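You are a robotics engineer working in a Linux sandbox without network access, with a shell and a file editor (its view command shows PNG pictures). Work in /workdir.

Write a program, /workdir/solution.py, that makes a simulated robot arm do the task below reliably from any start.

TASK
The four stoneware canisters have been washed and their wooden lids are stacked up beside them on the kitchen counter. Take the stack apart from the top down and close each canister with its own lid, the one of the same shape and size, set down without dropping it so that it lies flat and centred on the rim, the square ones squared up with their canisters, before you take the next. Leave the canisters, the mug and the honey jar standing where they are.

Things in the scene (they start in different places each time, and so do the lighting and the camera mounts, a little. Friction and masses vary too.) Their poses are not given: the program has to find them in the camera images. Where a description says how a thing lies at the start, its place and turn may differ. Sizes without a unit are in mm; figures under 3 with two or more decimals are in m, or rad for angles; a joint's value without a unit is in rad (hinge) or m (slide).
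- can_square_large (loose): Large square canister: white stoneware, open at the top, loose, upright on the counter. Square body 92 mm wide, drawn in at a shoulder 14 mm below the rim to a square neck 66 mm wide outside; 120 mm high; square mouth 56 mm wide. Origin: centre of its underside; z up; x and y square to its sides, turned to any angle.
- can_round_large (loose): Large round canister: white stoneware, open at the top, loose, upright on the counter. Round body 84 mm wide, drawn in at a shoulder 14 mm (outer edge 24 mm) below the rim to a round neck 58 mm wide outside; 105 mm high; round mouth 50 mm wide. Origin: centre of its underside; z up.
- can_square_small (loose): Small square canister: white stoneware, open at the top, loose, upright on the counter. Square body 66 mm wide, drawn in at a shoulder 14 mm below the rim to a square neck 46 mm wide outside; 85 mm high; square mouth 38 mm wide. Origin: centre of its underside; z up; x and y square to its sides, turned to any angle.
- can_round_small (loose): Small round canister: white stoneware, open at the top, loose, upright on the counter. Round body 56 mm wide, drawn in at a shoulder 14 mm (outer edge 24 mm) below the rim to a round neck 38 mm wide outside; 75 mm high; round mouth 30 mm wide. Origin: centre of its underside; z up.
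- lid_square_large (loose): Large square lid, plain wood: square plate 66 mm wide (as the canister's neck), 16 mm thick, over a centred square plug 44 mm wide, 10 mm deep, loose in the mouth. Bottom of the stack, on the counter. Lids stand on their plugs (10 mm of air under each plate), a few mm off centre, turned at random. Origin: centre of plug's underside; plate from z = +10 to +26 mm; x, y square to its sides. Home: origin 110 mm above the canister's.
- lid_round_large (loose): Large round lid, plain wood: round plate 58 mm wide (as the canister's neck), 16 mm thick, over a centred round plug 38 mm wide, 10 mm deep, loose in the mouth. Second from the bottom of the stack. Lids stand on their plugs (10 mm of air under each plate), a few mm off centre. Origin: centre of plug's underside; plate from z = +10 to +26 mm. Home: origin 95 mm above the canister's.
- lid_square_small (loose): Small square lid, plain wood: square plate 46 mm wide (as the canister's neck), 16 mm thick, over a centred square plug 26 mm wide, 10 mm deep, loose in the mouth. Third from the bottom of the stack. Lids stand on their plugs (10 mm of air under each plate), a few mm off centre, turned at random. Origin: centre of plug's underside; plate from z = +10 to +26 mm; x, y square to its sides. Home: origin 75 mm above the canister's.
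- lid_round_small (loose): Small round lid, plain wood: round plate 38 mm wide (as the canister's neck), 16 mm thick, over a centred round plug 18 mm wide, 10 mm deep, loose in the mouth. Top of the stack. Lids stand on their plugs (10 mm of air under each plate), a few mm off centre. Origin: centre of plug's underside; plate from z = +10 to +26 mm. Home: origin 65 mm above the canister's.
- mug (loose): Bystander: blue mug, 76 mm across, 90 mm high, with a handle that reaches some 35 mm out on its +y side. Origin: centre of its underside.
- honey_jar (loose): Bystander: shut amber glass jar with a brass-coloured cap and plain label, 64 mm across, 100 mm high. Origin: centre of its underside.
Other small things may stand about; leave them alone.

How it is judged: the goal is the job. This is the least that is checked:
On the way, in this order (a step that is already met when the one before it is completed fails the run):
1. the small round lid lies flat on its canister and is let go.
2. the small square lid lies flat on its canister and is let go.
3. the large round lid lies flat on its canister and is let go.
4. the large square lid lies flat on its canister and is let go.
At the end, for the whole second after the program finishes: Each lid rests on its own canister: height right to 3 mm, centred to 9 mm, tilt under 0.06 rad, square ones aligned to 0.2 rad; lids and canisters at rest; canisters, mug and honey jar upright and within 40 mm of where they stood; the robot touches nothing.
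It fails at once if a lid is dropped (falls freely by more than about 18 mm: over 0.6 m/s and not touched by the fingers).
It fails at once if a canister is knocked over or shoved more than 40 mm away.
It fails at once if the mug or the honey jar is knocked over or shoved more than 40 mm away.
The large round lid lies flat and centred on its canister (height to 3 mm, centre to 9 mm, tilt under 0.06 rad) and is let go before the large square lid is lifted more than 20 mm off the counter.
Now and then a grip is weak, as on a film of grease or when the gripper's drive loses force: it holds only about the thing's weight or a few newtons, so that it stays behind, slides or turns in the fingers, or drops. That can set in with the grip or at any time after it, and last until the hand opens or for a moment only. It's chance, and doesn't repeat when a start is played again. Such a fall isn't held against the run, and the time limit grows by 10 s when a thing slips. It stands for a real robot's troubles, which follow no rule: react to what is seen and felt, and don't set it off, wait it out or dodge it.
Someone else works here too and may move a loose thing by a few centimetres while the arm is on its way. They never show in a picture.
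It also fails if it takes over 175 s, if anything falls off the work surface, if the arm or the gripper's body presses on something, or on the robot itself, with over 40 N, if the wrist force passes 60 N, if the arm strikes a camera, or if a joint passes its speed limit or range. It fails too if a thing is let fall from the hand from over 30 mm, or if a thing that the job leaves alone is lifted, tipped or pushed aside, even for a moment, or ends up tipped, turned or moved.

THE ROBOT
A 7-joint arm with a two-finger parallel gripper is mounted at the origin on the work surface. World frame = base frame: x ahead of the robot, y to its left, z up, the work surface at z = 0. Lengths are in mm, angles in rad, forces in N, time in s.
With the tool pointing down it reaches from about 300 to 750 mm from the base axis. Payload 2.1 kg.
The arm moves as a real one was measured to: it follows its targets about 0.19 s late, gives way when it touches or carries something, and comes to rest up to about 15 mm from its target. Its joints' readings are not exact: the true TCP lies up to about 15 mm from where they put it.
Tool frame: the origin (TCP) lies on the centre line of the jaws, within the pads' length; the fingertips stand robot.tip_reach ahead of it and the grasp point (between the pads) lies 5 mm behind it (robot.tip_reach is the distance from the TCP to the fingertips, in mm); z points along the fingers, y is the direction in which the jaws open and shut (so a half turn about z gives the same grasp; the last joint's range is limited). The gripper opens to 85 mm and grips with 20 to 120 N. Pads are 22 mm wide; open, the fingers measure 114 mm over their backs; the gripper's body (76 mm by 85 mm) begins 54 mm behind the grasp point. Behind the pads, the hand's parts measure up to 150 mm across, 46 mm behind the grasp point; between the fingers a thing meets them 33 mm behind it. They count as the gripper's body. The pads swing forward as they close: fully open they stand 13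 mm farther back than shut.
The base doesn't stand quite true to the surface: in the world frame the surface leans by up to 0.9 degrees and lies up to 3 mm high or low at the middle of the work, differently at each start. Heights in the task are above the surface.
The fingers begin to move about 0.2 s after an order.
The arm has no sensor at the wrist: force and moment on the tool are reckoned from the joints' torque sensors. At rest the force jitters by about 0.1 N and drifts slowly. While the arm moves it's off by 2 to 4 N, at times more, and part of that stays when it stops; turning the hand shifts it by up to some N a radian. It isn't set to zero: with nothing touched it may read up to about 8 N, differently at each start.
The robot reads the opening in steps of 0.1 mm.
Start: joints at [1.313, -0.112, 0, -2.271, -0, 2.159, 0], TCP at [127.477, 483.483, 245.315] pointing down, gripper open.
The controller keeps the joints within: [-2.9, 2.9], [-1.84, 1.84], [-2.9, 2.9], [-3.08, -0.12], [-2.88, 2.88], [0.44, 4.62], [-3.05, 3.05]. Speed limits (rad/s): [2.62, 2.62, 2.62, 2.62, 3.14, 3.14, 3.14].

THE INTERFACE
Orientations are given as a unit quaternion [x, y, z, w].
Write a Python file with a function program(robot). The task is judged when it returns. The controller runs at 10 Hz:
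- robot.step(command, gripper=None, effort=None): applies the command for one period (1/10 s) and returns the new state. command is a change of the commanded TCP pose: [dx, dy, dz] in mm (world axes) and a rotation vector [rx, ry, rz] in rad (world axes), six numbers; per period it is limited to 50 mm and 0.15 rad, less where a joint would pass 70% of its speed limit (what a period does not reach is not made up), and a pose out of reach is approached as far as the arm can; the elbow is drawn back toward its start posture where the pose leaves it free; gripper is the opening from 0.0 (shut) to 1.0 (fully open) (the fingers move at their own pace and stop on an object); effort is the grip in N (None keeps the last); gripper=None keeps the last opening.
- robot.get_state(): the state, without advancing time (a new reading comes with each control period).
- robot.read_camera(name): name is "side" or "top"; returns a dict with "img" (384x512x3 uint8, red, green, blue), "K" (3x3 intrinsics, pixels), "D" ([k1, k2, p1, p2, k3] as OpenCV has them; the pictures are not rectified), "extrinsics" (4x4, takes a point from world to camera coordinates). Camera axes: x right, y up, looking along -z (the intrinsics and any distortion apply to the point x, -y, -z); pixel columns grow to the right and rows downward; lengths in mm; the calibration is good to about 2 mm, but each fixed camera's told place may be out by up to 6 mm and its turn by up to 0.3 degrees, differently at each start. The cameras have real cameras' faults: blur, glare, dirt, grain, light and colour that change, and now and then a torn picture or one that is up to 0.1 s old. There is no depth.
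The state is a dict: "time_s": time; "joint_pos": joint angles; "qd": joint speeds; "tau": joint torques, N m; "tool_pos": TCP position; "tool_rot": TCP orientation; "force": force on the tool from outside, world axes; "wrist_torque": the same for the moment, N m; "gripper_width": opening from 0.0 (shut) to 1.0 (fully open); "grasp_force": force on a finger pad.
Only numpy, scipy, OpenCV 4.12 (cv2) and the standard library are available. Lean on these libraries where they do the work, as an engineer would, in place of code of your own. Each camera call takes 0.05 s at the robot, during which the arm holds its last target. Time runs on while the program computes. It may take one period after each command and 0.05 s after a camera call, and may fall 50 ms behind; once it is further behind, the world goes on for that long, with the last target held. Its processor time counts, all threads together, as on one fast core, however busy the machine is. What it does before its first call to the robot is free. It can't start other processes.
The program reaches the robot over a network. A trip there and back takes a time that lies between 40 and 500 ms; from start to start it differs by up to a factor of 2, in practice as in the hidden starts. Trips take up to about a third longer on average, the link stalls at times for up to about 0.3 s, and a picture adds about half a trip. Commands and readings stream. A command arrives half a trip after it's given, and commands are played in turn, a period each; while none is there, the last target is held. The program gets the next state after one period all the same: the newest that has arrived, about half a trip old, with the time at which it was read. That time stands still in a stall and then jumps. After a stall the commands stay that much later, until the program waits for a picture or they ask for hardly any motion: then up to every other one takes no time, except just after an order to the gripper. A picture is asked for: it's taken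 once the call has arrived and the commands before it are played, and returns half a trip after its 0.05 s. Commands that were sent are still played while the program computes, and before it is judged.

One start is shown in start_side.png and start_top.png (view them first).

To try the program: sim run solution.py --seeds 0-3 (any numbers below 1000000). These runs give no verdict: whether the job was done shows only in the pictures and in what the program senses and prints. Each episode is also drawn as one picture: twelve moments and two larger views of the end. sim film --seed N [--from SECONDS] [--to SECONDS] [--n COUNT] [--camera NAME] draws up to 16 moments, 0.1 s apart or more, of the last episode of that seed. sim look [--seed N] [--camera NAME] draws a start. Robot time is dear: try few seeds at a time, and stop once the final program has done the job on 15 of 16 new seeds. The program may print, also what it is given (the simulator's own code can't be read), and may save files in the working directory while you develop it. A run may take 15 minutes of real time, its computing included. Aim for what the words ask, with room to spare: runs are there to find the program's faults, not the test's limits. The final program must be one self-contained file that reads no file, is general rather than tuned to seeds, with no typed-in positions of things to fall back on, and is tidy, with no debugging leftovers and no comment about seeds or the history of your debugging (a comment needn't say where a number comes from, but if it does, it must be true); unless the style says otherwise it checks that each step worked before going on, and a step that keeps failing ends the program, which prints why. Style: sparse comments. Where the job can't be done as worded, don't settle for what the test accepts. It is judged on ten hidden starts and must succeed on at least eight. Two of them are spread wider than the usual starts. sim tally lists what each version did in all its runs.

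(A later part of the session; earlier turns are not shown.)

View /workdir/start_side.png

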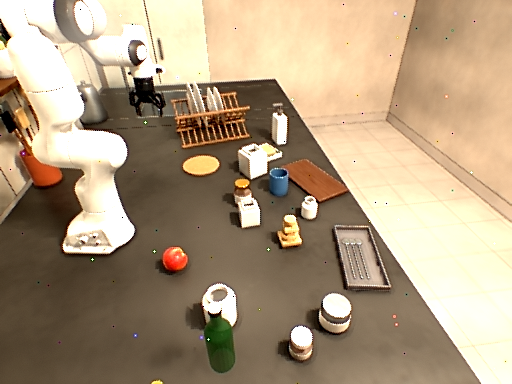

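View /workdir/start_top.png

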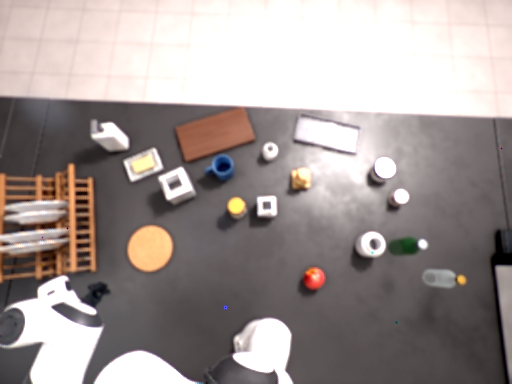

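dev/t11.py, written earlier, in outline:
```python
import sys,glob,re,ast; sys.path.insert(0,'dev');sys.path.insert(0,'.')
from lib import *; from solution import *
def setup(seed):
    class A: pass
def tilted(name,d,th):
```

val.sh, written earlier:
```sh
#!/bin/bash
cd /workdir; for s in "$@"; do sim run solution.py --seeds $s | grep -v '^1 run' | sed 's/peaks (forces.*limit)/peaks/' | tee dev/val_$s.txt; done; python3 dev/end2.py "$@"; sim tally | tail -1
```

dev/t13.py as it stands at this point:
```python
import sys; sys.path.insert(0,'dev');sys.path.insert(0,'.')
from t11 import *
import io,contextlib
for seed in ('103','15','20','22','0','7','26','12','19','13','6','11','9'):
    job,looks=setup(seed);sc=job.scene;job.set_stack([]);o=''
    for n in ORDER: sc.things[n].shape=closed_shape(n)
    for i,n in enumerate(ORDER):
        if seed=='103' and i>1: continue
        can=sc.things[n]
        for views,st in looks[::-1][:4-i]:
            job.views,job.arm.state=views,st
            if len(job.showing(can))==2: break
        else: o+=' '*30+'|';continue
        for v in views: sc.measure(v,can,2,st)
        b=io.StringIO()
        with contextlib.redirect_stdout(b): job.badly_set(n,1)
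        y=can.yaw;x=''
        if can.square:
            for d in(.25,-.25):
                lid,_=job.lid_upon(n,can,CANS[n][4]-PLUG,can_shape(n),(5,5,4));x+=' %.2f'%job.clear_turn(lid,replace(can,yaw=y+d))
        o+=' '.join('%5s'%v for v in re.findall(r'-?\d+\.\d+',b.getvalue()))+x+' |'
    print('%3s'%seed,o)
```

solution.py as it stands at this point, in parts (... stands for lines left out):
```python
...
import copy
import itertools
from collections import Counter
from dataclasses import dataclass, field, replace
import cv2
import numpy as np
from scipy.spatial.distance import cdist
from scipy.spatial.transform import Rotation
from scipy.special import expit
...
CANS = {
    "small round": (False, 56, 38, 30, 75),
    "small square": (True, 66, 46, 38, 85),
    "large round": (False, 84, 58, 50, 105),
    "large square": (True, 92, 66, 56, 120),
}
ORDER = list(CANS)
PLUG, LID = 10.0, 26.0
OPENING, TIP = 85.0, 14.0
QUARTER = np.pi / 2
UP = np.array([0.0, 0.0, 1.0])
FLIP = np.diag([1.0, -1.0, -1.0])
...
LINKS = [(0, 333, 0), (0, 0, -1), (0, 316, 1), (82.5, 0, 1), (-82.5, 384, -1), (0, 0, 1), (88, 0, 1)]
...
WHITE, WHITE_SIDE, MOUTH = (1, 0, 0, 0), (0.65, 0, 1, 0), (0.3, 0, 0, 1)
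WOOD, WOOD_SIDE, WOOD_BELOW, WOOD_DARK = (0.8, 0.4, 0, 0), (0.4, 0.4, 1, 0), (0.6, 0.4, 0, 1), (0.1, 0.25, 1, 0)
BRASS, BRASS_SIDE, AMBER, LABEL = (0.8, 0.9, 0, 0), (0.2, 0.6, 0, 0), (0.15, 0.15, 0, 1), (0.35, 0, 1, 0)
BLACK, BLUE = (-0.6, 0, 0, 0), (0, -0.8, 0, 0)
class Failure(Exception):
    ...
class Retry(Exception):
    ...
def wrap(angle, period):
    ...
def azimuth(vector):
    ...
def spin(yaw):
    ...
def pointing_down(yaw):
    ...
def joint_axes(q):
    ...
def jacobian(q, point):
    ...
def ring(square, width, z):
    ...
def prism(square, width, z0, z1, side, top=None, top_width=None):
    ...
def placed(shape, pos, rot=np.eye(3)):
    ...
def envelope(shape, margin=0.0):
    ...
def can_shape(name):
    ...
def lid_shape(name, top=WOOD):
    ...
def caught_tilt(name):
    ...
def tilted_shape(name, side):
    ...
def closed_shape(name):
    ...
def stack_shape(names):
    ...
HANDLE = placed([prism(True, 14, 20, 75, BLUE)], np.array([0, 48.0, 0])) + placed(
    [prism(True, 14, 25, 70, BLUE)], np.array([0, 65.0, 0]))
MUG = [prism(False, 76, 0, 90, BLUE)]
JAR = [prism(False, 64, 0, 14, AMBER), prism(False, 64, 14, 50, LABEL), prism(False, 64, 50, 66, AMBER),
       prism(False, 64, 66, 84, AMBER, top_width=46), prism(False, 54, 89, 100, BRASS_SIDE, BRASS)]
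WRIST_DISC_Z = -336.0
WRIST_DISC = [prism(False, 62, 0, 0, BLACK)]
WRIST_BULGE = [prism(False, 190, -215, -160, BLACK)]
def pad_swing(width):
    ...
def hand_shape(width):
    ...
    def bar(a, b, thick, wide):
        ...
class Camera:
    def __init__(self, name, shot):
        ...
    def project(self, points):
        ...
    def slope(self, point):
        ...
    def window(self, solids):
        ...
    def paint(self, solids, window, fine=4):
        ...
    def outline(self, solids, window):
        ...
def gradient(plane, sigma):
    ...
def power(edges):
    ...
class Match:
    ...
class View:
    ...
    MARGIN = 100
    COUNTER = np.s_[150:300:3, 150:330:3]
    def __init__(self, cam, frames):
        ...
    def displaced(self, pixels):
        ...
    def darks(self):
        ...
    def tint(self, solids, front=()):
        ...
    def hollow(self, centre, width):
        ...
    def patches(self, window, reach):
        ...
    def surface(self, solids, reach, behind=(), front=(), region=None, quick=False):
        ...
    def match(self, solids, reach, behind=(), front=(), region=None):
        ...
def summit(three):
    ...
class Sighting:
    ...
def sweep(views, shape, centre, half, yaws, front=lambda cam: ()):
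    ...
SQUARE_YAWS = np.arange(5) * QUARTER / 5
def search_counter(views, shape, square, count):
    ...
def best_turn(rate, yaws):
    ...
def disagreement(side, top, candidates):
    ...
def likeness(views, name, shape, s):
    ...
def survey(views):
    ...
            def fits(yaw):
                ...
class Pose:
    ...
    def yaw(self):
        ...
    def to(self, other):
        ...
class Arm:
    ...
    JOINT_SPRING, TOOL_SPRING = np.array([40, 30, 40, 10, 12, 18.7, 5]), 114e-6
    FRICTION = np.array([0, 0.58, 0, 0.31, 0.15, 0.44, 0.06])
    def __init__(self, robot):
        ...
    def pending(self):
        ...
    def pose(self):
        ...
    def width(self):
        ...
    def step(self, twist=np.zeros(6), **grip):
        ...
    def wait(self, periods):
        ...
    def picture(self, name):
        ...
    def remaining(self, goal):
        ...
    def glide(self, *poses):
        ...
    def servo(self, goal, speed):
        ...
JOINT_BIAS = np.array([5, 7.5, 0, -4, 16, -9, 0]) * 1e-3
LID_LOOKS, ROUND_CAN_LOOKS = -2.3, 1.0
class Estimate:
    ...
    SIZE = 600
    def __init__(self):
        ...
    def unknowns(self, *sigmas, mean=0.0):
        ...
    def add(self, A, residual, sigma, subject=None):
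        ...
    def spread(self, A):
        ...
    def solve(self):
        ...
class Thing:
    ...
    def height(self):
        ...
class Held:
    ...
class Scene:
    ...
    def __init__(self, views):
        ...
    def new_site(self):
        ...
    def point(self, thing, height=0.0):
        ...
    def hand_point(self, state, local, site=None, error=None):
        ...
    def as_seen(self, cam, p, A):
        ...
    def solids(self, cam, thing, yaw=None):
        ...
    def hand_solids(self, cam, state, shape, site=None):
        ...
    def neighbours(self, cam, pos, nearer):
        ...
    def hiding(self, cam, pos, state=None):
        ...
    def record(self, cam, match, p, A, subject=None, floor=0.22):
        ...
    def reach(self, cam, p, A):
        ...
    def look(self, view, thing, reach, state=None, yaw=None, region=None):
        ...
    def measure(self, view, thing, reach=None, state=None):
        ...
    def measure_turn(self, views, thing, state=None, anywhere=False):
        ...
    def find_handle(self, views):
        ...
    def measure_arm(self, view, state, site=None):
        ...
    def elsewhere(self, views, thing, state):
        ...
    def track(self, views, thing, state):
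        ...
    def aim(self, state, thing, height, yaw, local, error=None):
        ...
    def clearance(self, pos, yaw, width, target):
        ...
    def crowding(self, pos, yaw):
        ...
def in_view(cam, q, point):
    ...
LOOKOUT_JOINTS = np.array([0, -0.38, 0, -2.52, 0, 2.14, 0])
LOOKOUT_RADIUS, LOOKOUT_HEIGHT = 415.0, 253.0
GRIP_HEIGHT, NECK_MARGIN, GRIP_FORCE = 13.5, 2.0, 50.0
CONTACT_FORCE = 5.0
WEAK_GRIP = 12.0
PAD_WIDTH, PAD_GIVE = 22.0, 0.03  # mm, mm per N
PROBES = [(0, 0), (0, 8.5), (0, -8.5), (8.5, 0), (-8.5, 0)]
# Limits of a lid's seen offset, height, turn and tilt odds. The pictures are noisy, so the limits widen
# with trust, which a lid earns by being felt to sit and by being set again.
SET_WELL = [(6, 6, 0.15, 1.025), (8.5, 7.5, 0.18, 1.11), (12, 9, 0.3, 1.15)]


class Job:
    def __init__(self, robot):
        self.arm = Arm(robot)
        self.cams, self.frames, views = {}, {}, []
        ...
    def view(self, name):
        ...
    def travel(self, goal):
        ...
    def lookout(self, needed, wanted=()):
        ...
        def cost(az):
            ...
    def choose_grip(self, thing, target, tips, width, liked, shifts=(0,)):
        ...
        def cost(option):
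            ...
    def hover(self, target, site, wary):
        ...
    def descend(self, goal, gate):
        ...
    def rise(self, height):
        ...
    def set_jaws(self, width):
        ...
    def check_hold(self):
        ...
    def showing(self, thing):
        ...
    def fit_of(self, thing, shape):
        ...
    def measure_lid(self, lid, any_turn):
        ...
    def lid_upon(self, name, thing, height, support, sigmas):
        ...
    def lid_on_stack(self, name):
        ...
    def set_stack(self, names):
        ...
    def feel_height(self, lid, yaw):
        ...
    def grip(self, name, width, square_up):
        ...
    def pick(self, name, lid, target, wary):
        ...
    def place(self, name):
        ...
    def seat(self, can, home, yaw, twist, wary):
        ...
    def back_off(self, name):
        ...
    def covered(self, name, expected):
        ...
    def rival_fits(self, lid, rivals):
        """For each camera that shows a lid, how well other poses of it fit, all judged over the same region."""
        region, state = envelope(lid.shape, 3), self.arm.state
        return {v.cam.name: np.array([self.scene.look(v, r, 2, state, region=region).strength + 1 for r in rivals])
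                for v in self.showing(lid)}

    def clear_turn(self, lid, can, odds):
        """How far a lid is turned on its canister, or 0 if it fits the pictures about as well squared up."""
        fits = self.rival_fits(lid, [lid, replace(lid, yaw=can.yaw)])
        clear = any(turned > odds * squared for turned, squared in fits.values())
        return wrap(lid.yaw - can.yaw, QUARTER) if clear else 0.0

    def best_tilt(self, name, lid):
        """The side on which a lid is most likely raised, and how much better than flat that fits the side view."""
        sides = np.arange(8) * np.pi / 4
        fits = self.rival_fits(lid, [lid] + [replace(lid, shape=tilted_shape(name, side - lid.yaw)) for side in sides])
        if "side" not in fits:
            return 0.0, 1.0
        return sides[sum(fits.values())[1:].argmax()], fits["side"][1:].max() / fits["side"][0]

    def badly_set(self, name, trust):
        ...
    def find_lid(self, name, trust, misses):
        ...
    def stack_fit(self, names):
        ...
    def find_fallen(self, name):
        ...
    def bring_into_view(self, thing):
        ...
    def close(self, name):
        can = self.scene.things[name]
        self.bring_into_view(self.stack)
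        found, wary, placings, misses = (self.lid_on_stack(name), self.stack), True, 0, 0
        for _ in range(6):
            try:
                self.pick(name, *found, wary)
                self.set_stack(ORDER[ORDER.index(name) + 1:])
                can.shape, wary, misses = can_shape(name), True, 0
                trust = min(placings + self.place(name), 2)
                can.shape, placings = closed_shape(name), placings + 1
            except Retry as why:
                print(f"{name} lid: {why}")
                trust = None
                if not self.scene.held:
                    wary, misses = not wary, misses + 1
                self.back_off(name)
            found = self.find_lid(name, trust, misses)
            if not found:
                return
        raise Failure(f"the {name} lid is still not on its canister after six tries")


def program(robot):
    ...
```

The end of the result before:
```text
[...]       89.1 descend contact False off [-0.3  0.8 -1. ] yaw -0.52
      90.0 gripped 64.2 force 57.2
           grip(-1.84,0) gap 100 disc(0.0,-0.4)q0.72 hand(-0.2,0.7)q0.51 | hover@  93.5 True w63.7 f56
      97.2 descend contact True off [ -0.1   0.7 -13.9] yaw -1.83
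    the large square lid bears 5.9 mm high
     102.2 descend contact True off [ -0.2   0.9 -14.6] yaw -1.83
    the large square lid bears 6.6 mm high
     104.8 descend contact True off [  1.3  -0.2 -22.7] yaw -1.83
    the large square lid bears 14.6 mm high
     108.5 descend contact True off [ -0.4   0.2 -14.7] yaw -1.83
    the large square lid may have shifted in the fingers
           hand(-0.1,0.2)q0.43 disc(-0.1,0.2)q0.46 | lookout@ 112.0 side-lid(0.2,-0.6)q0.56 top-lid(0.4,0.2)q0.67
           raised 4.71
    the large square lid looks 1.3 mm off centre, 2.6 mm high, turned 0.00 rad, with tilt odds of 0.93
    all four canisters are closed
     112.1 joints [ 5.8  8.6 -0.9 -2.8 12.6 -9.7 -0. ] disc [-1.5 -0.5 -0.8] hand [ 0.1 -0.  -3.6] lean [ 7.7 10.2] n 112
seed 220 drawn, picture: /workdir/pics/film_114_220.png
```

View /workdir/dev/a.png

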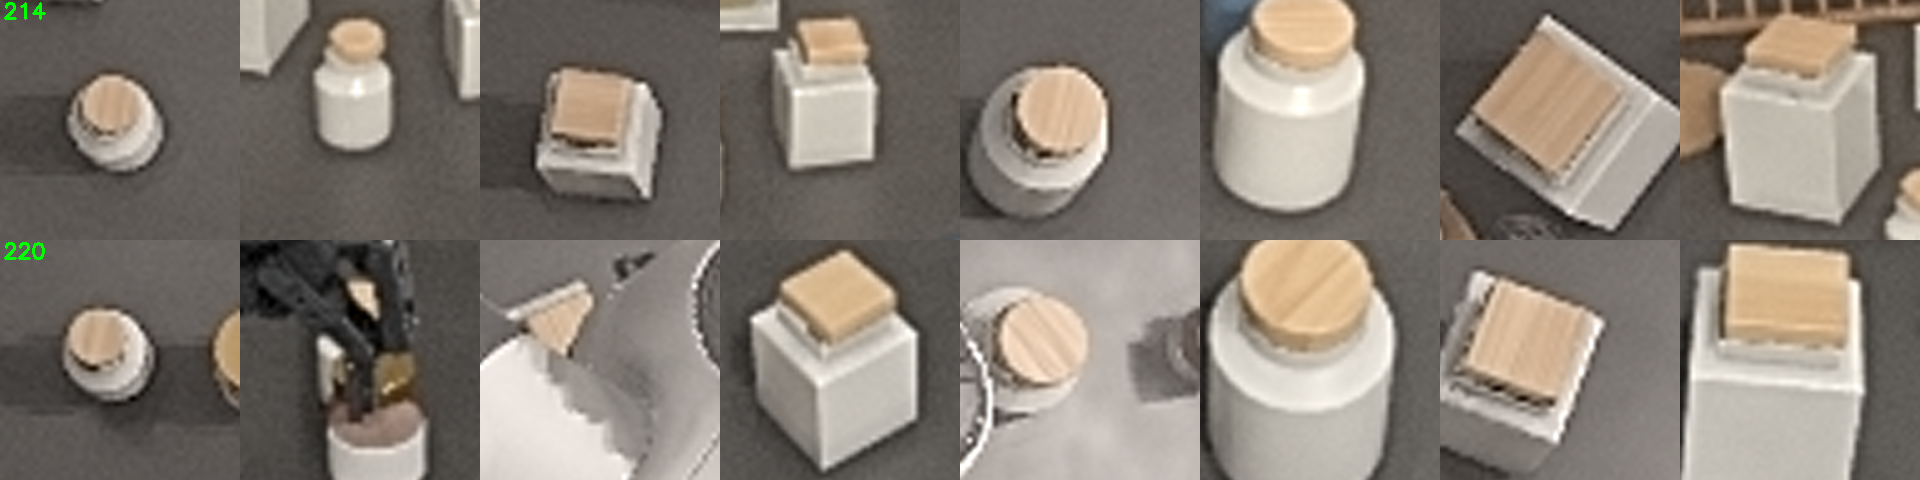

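```bash
cd /workdir && grep -n "#" solution.py; sed -n '/^def search_counter/,/^class Pose/p;/^class Scene/,/def new_site/p' solution.py; python3 - <<'E'
import ast,re
src=open('/workdir/solution.py').read();t=ast.parse(src)
for f in ast.walk(t):
    if isinstance(f,ast.FunctionDef):
        st={n.id for n in ast.walk(f) if isinstance(n,ast.Name) and isinstance(n.ctx,ast.Store)}|{a.arg for a in f.args.args}
        ld={n.id for n in ast.walk(f) if isinstance(n,ast.Name) and isinstance(n.ctx,ast.Load)}
        if st-ld-{'_','self'}: print(f.name,st-ld)
        if len(re.findall(r'\b'+f.name+r'\b',src))<2: print('unused',f.name)
print([n for n in set(re.findall(r'\b[A-Z_]{3,}\b',src)) if len(re.findall(r'\b'+n+r'\b',src))<2])
E
```

```text
20:# square, body width, neck and lid width, mouth width, height
33:# modified Denavit-Hartenberg table: a, d, twist in quarter turns
36:# lightness, warmth, and two shading terms that are fitted to each picture
85:# Shapes are lists of convex solids: (lower ring, upper ring, side colour, top colour).
482:    # A joint starts to move when the springs that pull it to its target overcome its friction.
556:# Calibration: the usual error of the joints' readings, and how much higher than they are things look.
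604:    base: np.ndarray  # z counts from the counter
607:    site: np.ndarray  # the arm's error here beyond what its joints' offsets explain
611:    cant: tuple = (0.0, 0.0, 0.0)  # how far a tilted lid's plug swings out from under its plate
853:PAD_WIDTH, PAD_GIVE = 22.0, 0.03  # mm, mm per N
855:# Limits of a lid's seen offset, height, turn and tilt odds. The pictures are noisy, so the limits widen
856:# with trust, which a lid earns by being felt to sit and by being set again.
1125:            # In a weak grip the lid gives way instead of stopping the hand.
def search_counter(views, shape, square, count):
    found = []
    for x, y in itertools.product((375, 530, 685), np.linspace(-465, 465, 7)):
        if np.hypot(x, y) < 800:
            found += sweep(views, shape, np.array([x, y, 0.0]), 84, SQUARE_YAWS if square else [0.0])
    kept = []
    for s in sorted(found, key=lambda s: -s.score):
        if np.hypot(*s.pos[:2]) < 780 and all(np.linalg.norm(s.pos - k.pos) > 35 for k in kept):
            kept.append(s)
            if len(kept) == count:
                break
    return kept


def best_turn(rate, yaws):
    """The yaw, between evenly spaced trials, that `rate` likes best."""
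    step = yaws[1] - yaws[0]
    values = [rate(y) for y in yaws]
    i = int(np.argmax(values))
    before = values[i - 1] if i else rate(yaws[0] - step)
    after = values[i + 1] if i + 1 < len(yaws) else rate(yaws[-1] + step)
    return yaws[i] + step * summit([before, values[i], after])


def disagreement(side, top, candidates):
    """By how many pixels the side camera sees things displaced from where the top camera has them."""
    shifts, weights = [], []
    for shape, s in candidates:
        above = top.match(placed(shape, s.pos, spin(s.yaw)), 3)
        s.pos = s.pos + np.r_[np.linalg.solve(top.cam.slope(s.pos)[:, :2], above.shift), 0] * (above.quality > 0)
        beside = side.match(placed(shape, s.pos, spin(s.yaw)), 10)
        shifts.append(beside.shift)
        weights.append((above.quality * beside.quality) ** 2 + 1e-6)
    votes = np.exp(-cdist(shifts, shifts, "sqeuclidean") / 8) * weights
    return np.average(shifts, 0, votes[votes.sum(1).argmax()])


def likeness(views, name, shape, s):
    """What a sighting's colour, and a canister's open mouth, add to the fit of its edges."""
    solids = placed(shape, s.pos, spin(s.yaw))
    tints = np.array([v.tint(solids) for v in views])
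    if name == "mug":
        return -tints.min()
    if name not in CANS:
        around = min(v.tint(placed(envelope(shape, 22), s.pos), solids) for v in views)
        return min(tints.max(), 0.15) + np.minimum(tints, 0.15).mean() / 2 - 2 * max(around, 0)
    *_, width, height = CANS[name]
    mouth = [(*solids[-1][:2], BLACK, BLACK)]
    outlined = max(v.match(mouth, 3 if v.cam.name == "side" else 1).quality for v in views)
    dark = np.mean([min(v.hollow(s.pos + UP * height, width), 0.2) for v in views])
    return 0.3 * outlined + dark - 2 * max(np.abs(tints).min() - 0.03, 0)


def survey(views):
    """Finds the canisters, the stack, the mug and the jar, each in a place of its own."""
    kinds = {name: (can_shape(name), CANS[name][0], CANS[name][1]) for name in ORDER}
    kinds.update({"stack": (stack_shape(ORDER), True, 66), "mug": (MUG, False, 76), "jar": (JAR, False, 64)})
    options = {}
    for name, (shape, square, _) in kinds.items():
        options[name] = search_counter(views, shape, square, 9 if name in ("stack", "jar") else 5)
        if not options[name]:
            raise Failure(f"cannot see the {name}")
    offset = disagreement(*views, [(kinds[name][0], s) for name, found in options.items() for s in found])
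    views = [views[0].displaced(offset), views[1]]
    for name, (shape, square, _) in kinds.items():
        for s in options[name]:
            def fits(yaw):
                return [v.match(placed(shape, s.pos, spin(yaw)), 4 if v.cam.name == "side" else 2) for v in views]
            if square:
                s.yaw = best_turn(lambda y: sum(m.strength for m in fits(y)), s.yaw + np.array([-0.15, 0, 0.15]))
            s.score = np.mean([m.quality for m in fits(s.yaw)]) + likeness(views, name, shape, s)
    total = sum(np.ix_(*[[s.score for s in found] for found in options.values()]))
    for (i, a), (j, b) in itertools.combinations(enumerate(options), 2):
        clash = cdist([s.pos for s in options[a]], [s.pos for s in options[b]]) < (kinds[a][2] + kinds[b][2]) / 2
        total = total - 10 * np.expand_dims(clash, [k for k in range(total.ndim) if k not in (i, j)])
    picks = np.unravel_index(total.argmax(), total.shape)
    return {name: found[i] for (name, found), i in zip(options.items(), picks)}, offset


@dataclass
class Pose:
class Scene:
    """What is known of the things, the cameras and the arm."""

    def __init__(self, views):
        self.fit = fit = Estimate()
        self.joint_error = fit.unknowns(*[0.004] * 7, mean=JOINT_BIAS)
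        self.camera_error = {v.cam.name: (fit.unknowns(3, 3, 3), fit.unknowns(*[0.003] * 3)) for v in views}
        self.level, self.lean = fit.unknowns(2), fit.unknowns(0.008, 0.008)
        self.disc_error = fit.unknowns(0.7, 0.7, 1.5, mean=[-1.5, 0, -0.5])
        self.hand_error = fit.unknowns(0.3, 0.3, 0.8, mean=[0, 0, -3.7])
        self.held = None
        shapes = {name: can_shape(name) for name in ORDER} | {"stack": stack_shape(ORDER), "mug": MUG, "jar": JAR}
        self.things = {}
        sightings, offset = survey(views)
        side, middle = views[0].cam, np.array([520.0, 0, 50])
        swing = side.slope(middle) @ np.cross(middle - side.pos, np.eye(3))
        fit.x += np.linalg.pinv(swing) @ offset @ self.camera_error["side"][1]
        for name, s in sightings.items():
            self.things[name] = Thing(name, shapes[name], s.pos, s.yaw, fit.unknowns(30, 30, 0.01), self.new_site(),
                                      square=name == "stack" or "square" in name,
                                      looks=ROUND_CAN_LOOKS if "round" in name else 0.0)
        for reach in (4, 2):
            fit.rows.clear()
            for thing, view in itertools.product(self.things.values(), views):
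                self.measure(view, thing, reach)
            fit.solve()
        for thing in self.things.values():
            self.measure_turn(views, thing)
        self.find_handle(views)
        self.top = next(v for v in views if v.cam.name == "top")
        excess = [cv2.blur(plane, (3, 3)) - cv2.medianBlur(plane.astype(np.uint8), 61)
                  for plane in (self.top.brightness, self.top.colour)]
        self.clutter = np.clip(np.maximum(*excess) / 50, 0, 1)

    def new_site(self):
unused program
['MORPH_ELLIPSE', 'BORDER_CONSTANT', 'INTER_AREA', 'MORPH_OPEN', 'MORPH_CLOSE', 'MORPH_GRADIENT']
```

```bash
cd /workdir && python3 - <<'E'
s=open('solution.py').read()
a='"""By how many pixels the side camera sees things displaced from where the top camera has them."""'
assert a in s
s=s.replace(a,'"""Moves the sightings to where the top camera has them; returns the side camera\'s offset in pixels."""')
a='        side, middle = views[0].cam'
s=s.replace(a,"        # As a first guess, the offset between the views is put down to a turn of the side camera.\n"+a)
open('solution.py','w').write(s)
E
md5sum solution.py; dev/val.sh 111 112 113 114
```

View /workdir/dev/a.png

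```text
6e3c84a3777b3bdc0c40b30a9c810583  solution.py
seed 111: ran (82.62 s, 4.56 s of it while the program computed)
  peaks: {'wrist_N': 8.79, 'joint_speed': 0.58}
  printed:
    found small round at (406, 229), small square at (524, 2), large round at (545, 243), large square at (671, 97), stack at (442, -137), mug at (414, -352), jar at (646, -245)
    the small round lid looks 1.7 mm off centre, -0.7 mm high, turned 0.00 rad, with tilt odds of 1.07
    the small square lid looks 0.5 mm off centre, -1.6 mm high, turned 0.00 rad, with tilt odds of 0.97
    the large round lid looks 3.7 mm off centre, 1.6 mm high, turned 0.00 rad, with tilt odds of 1.10
    the large square lid looks 3.8 mm off centre, 0.5 mm high, turned 0.00 rad, with tilt odds of 0.97
    all four canisters are closed
seed 111 drawn, picture: /workdir/pics/film_115_111.png
seed 112: ran (88.57 s, 4.12 s of it while the program computed)
  peaks: {'wrist_N': 10.79, 'joint_speed': 0.54}
  printed:
    found small round at (427, -290), small square at (583, 136), large round at (469, 95), large square at (644, -153), stack at (519, -28), mug at (445, 322), jar at (608, 17)
    the small round lid looks 1.2 mm off centre, 0.2 mm high, turned 0.00 rad, with tilt odds of 0.92
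    the small square lid looks 0.2 mm off centre, 0.6 mm high, turned 0.00 rad, with tilt odds of 0.84
    the large round lid looks 0.9 mm off centre, 0.1 mm high, turned 0.00 rad, with tilt odds of 0.97
    the large square lid looks 1.3 mm off centre, 3.9 mm high, turned 0.00 rad, with tilt odds of 0.90
    all four canisters are closed
seed 112 drawn, picture: /workdir/pics/film_116_112.png
seed 113: ran (101.22 s, 4.39 s of it while the program computed)
  peaks: {'wrist_N': 12.28, 'joint_speed': 0.6}
  printed:
    found small round at (548, 10), small square at (448, -54), large round at (445, 142), large square at (392, 269), stack at (459, -300), mug at (666, -190), jar at (599, 186)
    the small round lid looks 0.2 mm off centre, 0.5 mm high, turned 0.00 rad, with tilt odds of 0.97
    the small square lid looks 0.1 mm off centre, 0.4 mm high, turned 0.00 rad, with tilt odds of 0.94
    the large round lid looks 2.1 mm off centre, -1.2 mm high, turned 0.00 rad, with tilt odds of 0.96
    the large square lid looks 2.2 mm off centre, -0.8 mm high, turned 0.00 rad, with tilt odds of 0.90
    all four canisters are closed
seed 113 drawn, picture: /workdir/pics/film_117_113.png
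seed 114: ran (153.81 s, 5.91 s of it while the program computed)
  peaks: {'wrist_N': 9.44, 'joint_speed': 0.49}
  printed:
    found small round at (578, -206), small square at (498, 44), large round at (554, -322), large square at (568, 289), stack at (583, -98), mug at (669, -245), jar at (435, 346)
    the small round lid looks 1.4 mm off centre, 0.9 mm high, turned 0.00 rad, with tilt odds of 1.16
    the grip on the small round lid is weak
    the small round lid has not found its canister; looking again
    the small round lid may have shifted in the fingers
    the small round lid looks 1.2 mm off centre, 3.1 mm high, turned 0.00 rad, with tilt odds of 1.09
    the small square lid looks 2.2 mm off centre, -2.9 mm high, turned 0.00 rad, with tilt odds of 0.90
    the large round lid looks 1.7 mm off centre, 2.9 mm high, turned 0.00 rad, with tilt odds of 1.08
    the large square lid looks 3.1 mm off centre, 1.9 mm high, turned 0.00 rad, with tilt odds of 1.18
    the large square lid bears 9.7 mm high
    the large square lid bears 9.8 mm high
    the large square lid may have shifted in the fingers
    the large square lid looks 3.1 mm off centre, 0.9 mm high, turned 0.00 rad, with tilt odds of 1.22
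    the large square lid may have shifted in the fingers
    the large square lid looks 2.5 mm off centre, 2.6 mm high, turned 0.00 rad, with tilt odds of 1.06
    all four canisters are closed
seed 114 drawn, picture: /workdir/pics/film_118_114.png
version 27, solution.py as it stands: 4 runs, on seeds 111-114; peak wrist force 12 N, highest fall 0 mm, largest shift of a thing to be left alone 0 mm
```

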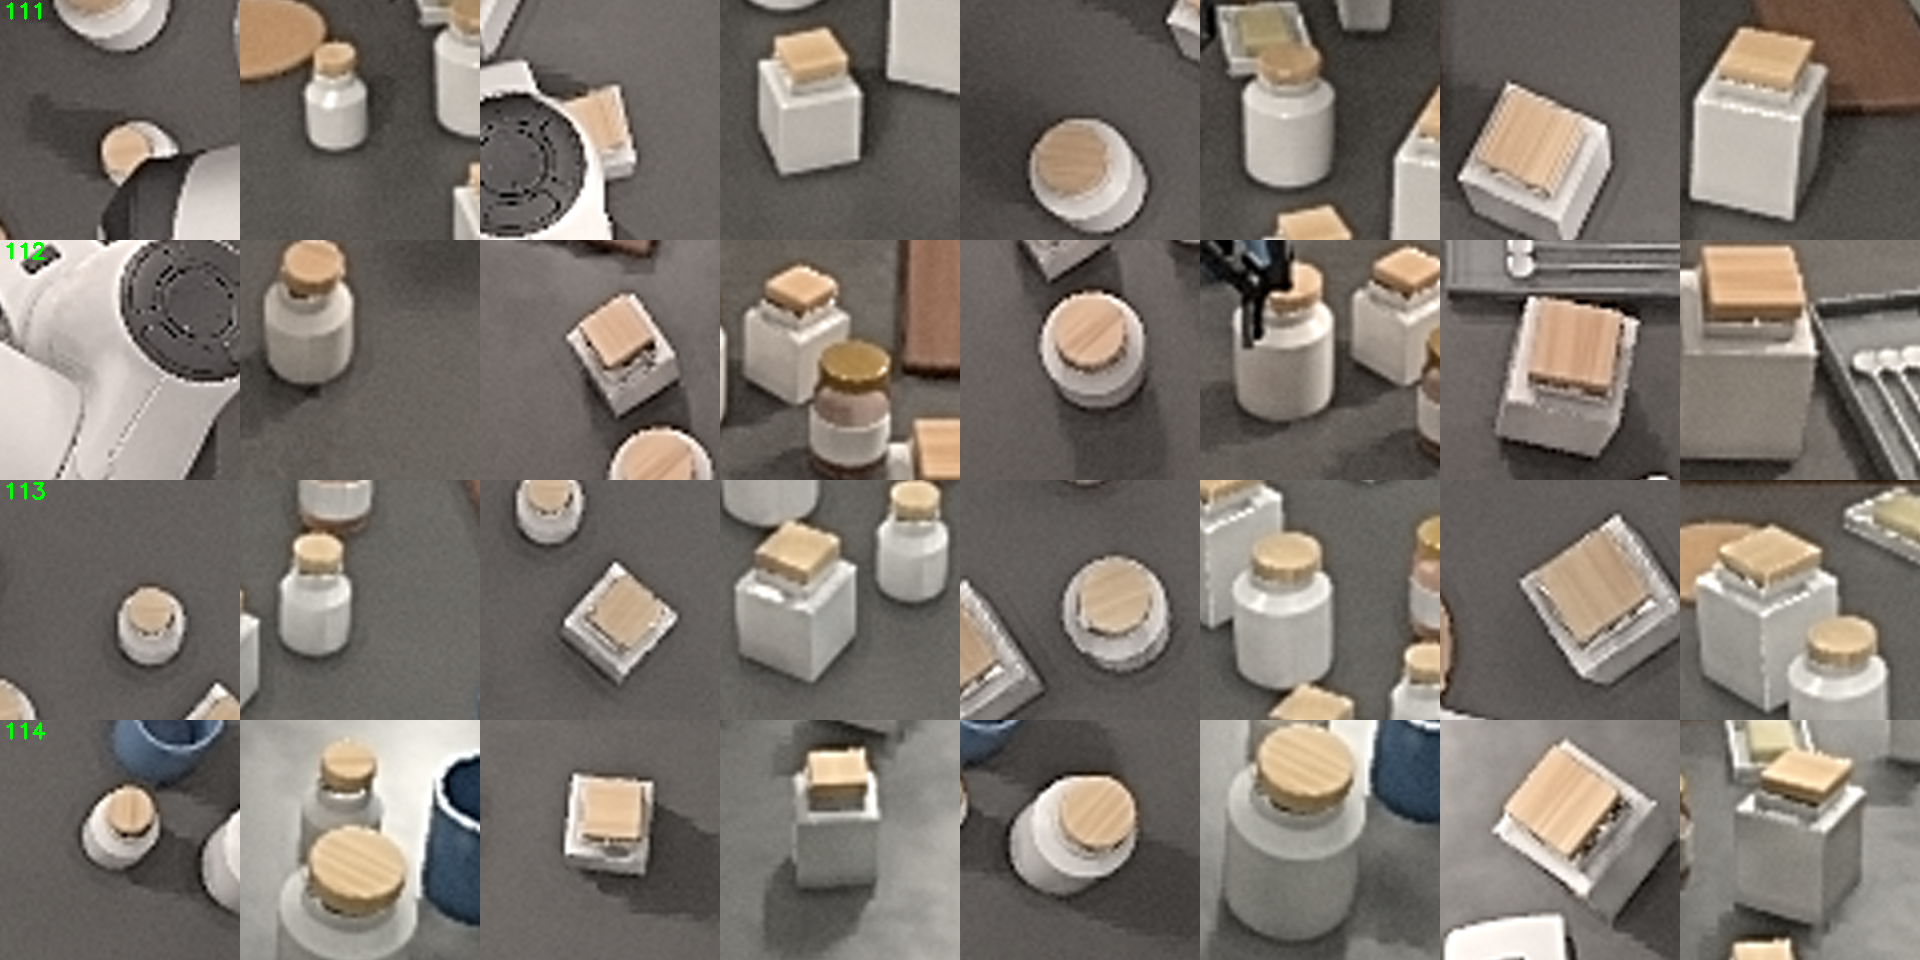

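```bash
cd /workdir && (cat solution.py dev/tail.py; cat <<E
def _h(patch):
    def stop(s,r,*a): raise Failure('enough')
    patch(Job,'find_lid',stop)
HOOK=_h
E
) > dev/injected.py; sim run dev/injected.py --seeds 114 | tail -12; mv data/last_* data/run114.pkl; cat > dev/t23.py <<'E'
import sys; sys.path.insert(0,'dev');sys.path.insert(0,'.')
from t11 import *
from multiprocessing import Pool
def one(seed):
    job,looks=setup(seed);sc=job.scene;job.set_stack([]);o=''
    for n in ORDER: sc.things[n].shape=closed_shape(n)
    for i,n in enumerate(ORDER[:{'114':1,'103':2,'104':1,'106':2}.get(seed,4)]):
        can=sc.things[n]
        for views,st in (looks[::-1][:4-i] if seed!='15' else [looks[(0,3,5,-1)[i]]]):
            job.views,job.arm.state=views,st
            if len(job.showing(can))==2: break
        else: o+=' '*27+'|';continue
        for v in views: sc.measure(v,can,2,st)
        lid,off=job.lid_upon(n,can,CANS[n][4]-PLUG,can_shape(n),(5,5,4));lid.yaw=can.yaw
        M=[sc.look(views[0],replace(lid,shape=sh),2,st,region=envelope(lid.shape,3)) for sh in [lid.shape]+[tilted_shape(n,a-lid.yaw) for a in np.arange(8)*np.pi/4]]
        b=max(M[1:],key=lambda m:m.strength);o+=' %.2f q%.2f>%.2f s%3d+%4d |'%(b.strength/M[0].strength,M[0].quality,b.quality,M[0].strength,b.strength-M[0].strength)
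    return '%4s'%seed+o
print('\n'.join(Pool(8).map(one,'114 15 15a 22 103 104 106 214 220 20 0 7 26 12 19 13 6 11 9'.split())))
E
python3 dev/t23.py
```

```text
      16.5 descend contact False off [ 0.2 -1.2 -0.9] yaw 0.01
      17.4 gripped 35.7 force 49.9
           grip(-1.05,0) gap 30 disc(0.0,-0.6)q0.62 hand(-0.1,-0.6)q0.60 | hover@  20.7 True w35.7 f50
      23.8 descend contact True off [-1.4 -0.  -9.3] yaw -1.04
           touch residual -1.3 +- 1.2
           hand(0.8,-1.5)q0.64 disc(0.3,0.1)q0.48 | lookout@  28.0 side-lid(0.5,0.1)q0.33 top-lid(0.5,-0.2)q0.82
           raised 4.71
    the small round lid looks 1.6 mm off centre, 0.7 mm high, turned 0.00 rad, with tilt odds of 1.14
    stopped: enough
      28.1 joints [ 3.4  6.8 -1.6 -2.2 18.7 -7.6  0. ] disc [-1.7  0.3 -0.5] hand [-0.  -0.  -4.1] lean [ 1.6 -5.9] n 82
seed 114 drawn, picture: /workdir/pics/film_119_114.png
1 run
 114 1.25 q0.25>0.31 s 77+  19 |
  15 1.16 q0.44>0.51 s117+  18 | 1.17 q0.46>0.55 s160+  27 | 1.17 q0.46>0.53 s189+  31 |                           |
 15a 0.97 q0.65>0.63 s190+  -5 | 0.92 q0.50>0.47 s174+ -13 | 1.13 q0.49>0.55 s199+  26 | 0.88 q0.52>0.45 s618+ -76 |
  22 0.87 q0.64>0.56 s139+ -18 | 0.85 q0.43>0.37 s311+ -46 | 1.32 q0.45>0.60 s215+  69 | 0.84 q0.60>0.48 s496+ -81 |
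 103 0.96 q0.70>0.67 s183+  -8 | 1.07 q0.48>0.50 s148+  10 |
 104 1.02 q0.66>0.67 s240+   4 |
 106 0.87 q0.69>0.60 s198+ -25 | 0.82 q0.60>0.49 s392+ -69 |
 214 1.04 q0.80>0.80 s176+   7 | 0.97 q0.59>0.55 s185+  -6 | 0.97 q0.54>0.53 s220+  -6 | 0.98 q0.49>0.48 s229+  -5 |
 220 0.99 q0.83>0.81 s185+  -2 | 0.90 q0.70>0.63 s360+ -36 | 0.93 q0.63>0.59 s431+ -29 | 0.94 q0.57>0.54 s457+ -25 |
  20 0.98 q0.70>0.69 s229+  -5 | 0.94 q0.72>0.68 s316+ -17 | 0.94 q0.76>0.71 s261+ -16 | 0.87 q0.65>0.57 s394+ -49 |
   0 0.88 q0.78>0.68 s350+ -42 | 0.87 q0.63>0.55 s289+ -37 | 0.90 q0.42>0.38 s109+ -10 |                           |
   7 0.97 q0.57>0.56 s123+  -3 | 0.89 q0.51>0.46 s233+ -26 | 0.93 q0.63>0.59 s344+ -24 | 1.04 q0.22>0.23 s 98+   3 |
  26 1.00 q0.73>0.71 s199+   0 | 1.01 q0.63>0.64 s348+   2 | 1.00 q0.69>0.68 s239+   0 | 0.97 q0.61>0.59 s486+ -16 |
  12 0.98 q0.77>0.75 s259+  -6 | 0.94 q0.61>0.58 s464+ -27 | 0.99 q0.42>0.42 s134+   0 | 0.90 q0.70>0.63 s489+ -49 |
  19 0.96 q0.72>0.69 s251+  -9 | 0.91 q0.59>0.54 s361+ -31 | 1.01 q0.35>0.36 s 97+   1 | 1.06 q0.47>0.50 s209+  12 |
  13 0.86 q0.51>0.43 s180+ -25 | 0.85 q0.61>0.52 s309+ -47 | 0.90 q0.55>0.50 s221+ -21 | 0.89 q0.57>0.51 s319+ -34 |
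   6 1.08 q0.55>0.64 s 47+   3 | 0.88 q0.53>0.47 s262+ -31 | 0.91 q0.52>0.47 s382+ -35 | 0.96 q0.49>0.47 s240+ -10 |
  11 1.02 q0.38>0.39 s 76+   1 | 0.99 q0.59>0.57 s299+  -3 | 0.99 q0.59>0.58 s217+  -1 | 0.85 q0.60>0.51 s431+ -62 |
   9 0.92 q0.54>0.50 s121+  -9 | 0.86 q0.69>0.59 s378+ -54 | 0.89 q0.71>0.63 s405+ -44 | 0.95 q0.42>0.39 s203+ -10 |
```

```bash
cd /workdir && cat > dev/p30.py <<'E'
s=open('solution.py').read()
def rep(a,b):
    global s
    assert s.count(a)==1,(s.count(a),a); s=s.replace(a,b)
rep('''        return {v.cam.name: np.array([self.scene.look(v, r, 2, state, region=region).strength + 1 for r in rivals])
                for v in self.showing(lid)}''','''        return {v.cam.name: [self.scene.look(v, r, 2, state, region=region) for r in rivals] for v in self.showing(lid)}''')
rep("turned > odds * squared for","turned.strength > odds * squared.strength + 1 for")
rep('''        if "side" not in fits:
            return 0.0, 1.0
        return sides[sum(fits.values())[1:].argmax()], fits["side"][1:].max() / fits["side"][0]
''','''        strengths = {camera: np.array([m.strength + 1 for m in matches]) for camera, matches in fits.items()}
        if "side" not in fits or max(m.quality for m in fits["side"]) < 0.42:
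            return 0.0, 1.0
        return sides[sum(strengths.values())[1:].argmax()], strengths["side"][1:].max() / strengths["side"][0]
''')
rep("[(6, 6, 0.15, 1.025), (8.5, 7.5, 0.18, 1.11), (12, 9, 0.3, 1.15)]","[(6, 6, 0.15, 1.025), (8.5, 7.5, 0.18, 1.1), (9, 8, 0.18, 1.2), (12, 9, 0.3, 1.3)]")
rep("min(placings + self.place(name), 2)","min(placings + 2 * self.place(name), 3)")
open('solution.py','w').write(s)
E
python3 dev/p30.py; awk 'length>120{print FILENAME": "FNR}' solution.py; sed -i 's/replace(can,yaw=y+d))/replace(can,yaw=y+d),1.1)/' dev/t13.py; python3 dev/t13.py | head -5; md5sum solution.py; dev/val.sh 115 116 117 118
```

View /workdir/dev/a.png

```text
103   1.2  -0.9  0.00  0.96 |  0.3  -0.1  0.00  1.07 -0.56 0.00 |
 15   2.8   0.3  0.00  1.02 |  1.1   1.3  0.00  0.93 0.00 0.29 |  0.6   1.0  0.00  1.02 |                              |
 20   0.1   0.2  0.00  0.98 |  0.7  -1.3  0.00  0.94 0.00 0.00 |  2.9  -0.6  0.00  0.94 |  2.9   0.1  0.00  0.88 -0.25 0.25 |
 22   0.4   0.9  0.00  0.87 |  2.5   4.2  0.00  0.85 -0.19 0.30 |  0.7   2.7  0.00  1.34 |  1.3   2.3  0.00  0.89 -0.28 0.21 |
  0   0.5   0.6  0.00  0.88 |  1.5  -0.8  0.00  0.87 0.00 0.27 |  2.2   2.8  0.00  1.00 |                              |
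f858ee5377d21240db0a32484ec8b236  solution.py
seed 115: ran (96.49 s, 4.57 s of it while the program computed)
  peaks: {'wrist_N': 11.94, 'joint_speed': 0.41}
  printed:
    found small round at (574, -148), small square at (539, 341), large round at (566, -358), large square at (616, 49), stack at (428, 9), mug at (638, 179), jar at (673, -183)
    the small round lid looks 0.9 mm off centre, -0.5 mm high, turned 0.00 rad, with tilt odds of 0.93
    the small square lid looks 3.0 mm off centre, -0.3 mm high, turned 0.00 rad, with tilt odds of 1.00
    the large round lid looks 1.0 mm off centre, 1.4 mm high, turned 0.00 rad, with tilt odds of 0.93
    the large square lid looks 1.5 mm off centre, -1.9 mm high, turned 0.00 rad, with tilt odds of 0.99
    all four canisters are closed
seed 115 drawn, picture: /workdir/pics/film_120_115.png
seed 116: ran (88.13 s, 4.72 s of it while the program computed)
  peaks: {'wrist_N': 9.88, 'joint_speed': 0.44}
  printed:
    found small round at (497, -366), small square at (704, -3), large round at (483, 336), large square at (521, -187), stack at (663, -167), mug at (604, 247), jar at (433, 135)
    the small round lid looks 1.3 mm off centre, 0.3 mm high, turned 0.00 rad, with tilt odds of 0.92
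    the small square lid looks 2.6 mm off centre, -0.3 mm high, turned 0.00 rad, with tilt odds of 0.94
    the large round lid looks 5.3 mm off centre, 1.3 mm high, turned 0.00 rad, with tilt odds of 0.94
    the large square lid looks 2.5 mm off centre, 2.4 mm high, turned 0.00 rad, with tilt odds of 0.87
    all four canisters are closed
seed 116 drawn, picture: /workdir/pics/film_121_116.png
seed 117: ran (86.93 s, 4.44 s of it while the program computed)
  peaks: {'wrist_N': 9.21, 'joint_speed': 0.59}
  printed:
    found small round at (610, -61), small square at (500, 157), large round at (566, 291), large square at (519, -264), stack at (466, 395), mug at (341, -419), jar at (467, -142)
    the small round lid looks 0.7 mm off centre, -2.9 mm high, turned 0.00 rad, with tilt odds of 1.00
    the small square lid looks 1.5 mm off centre, 0.4 mm high, turned 0.00 rad, with tilt odds of 1.01
    the large round lid looks 2.4 mm off centre, 0.3 mm high, turned 0.00 rad, with tilt odds of 1.00
    the large square lid looks 1.0 mm off centre, -0.3 mm high, turned 0.00 rad, with tilt odds of 1.00
    all four canisters are closed
seed 117 drawn, picture: /workdir/pics/film_122_117.png
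seed 118: ran (87.24 s, 4.62 s of it while the program computed)
  peaks: {'wrist_N': 10.19, 'joint_speed': 0.47}
  printed:
    found small round at (655, 20), small square at (569, 419), large round at (650, 230), large square at (575, -177), stack at (508, 48), mug at (557, -326), jar at (399, -207)
    the small round lid looks 0.4 mm off centre, 1.8 mm high, turned 0.00 rad, with tilt odds of 0.93
    the small square lid looks 0.5 mm off centre, 1.0 mm high, turned 0.00 rad, with tilt odds of 1.05
    the large round lid looks 3.9 mm off centre, 0.9 mm high, turned 0.00 rad, with tilt odds of 0.99
    the large square lid looks 2.8 mm off centre, 6.4 mm high, turned 0.00 rad, with tilt odds of 0.93
    all four canisters are closed
seed 118 drawn, picture: /workdir/pics/film_123_118.png
version 29, solution.py as it stands: 4 runs, on seeds 115-118; peak wrist force 12 N, highest fall 0 mm, largest shift of a thing to be left alone 0 mm
```

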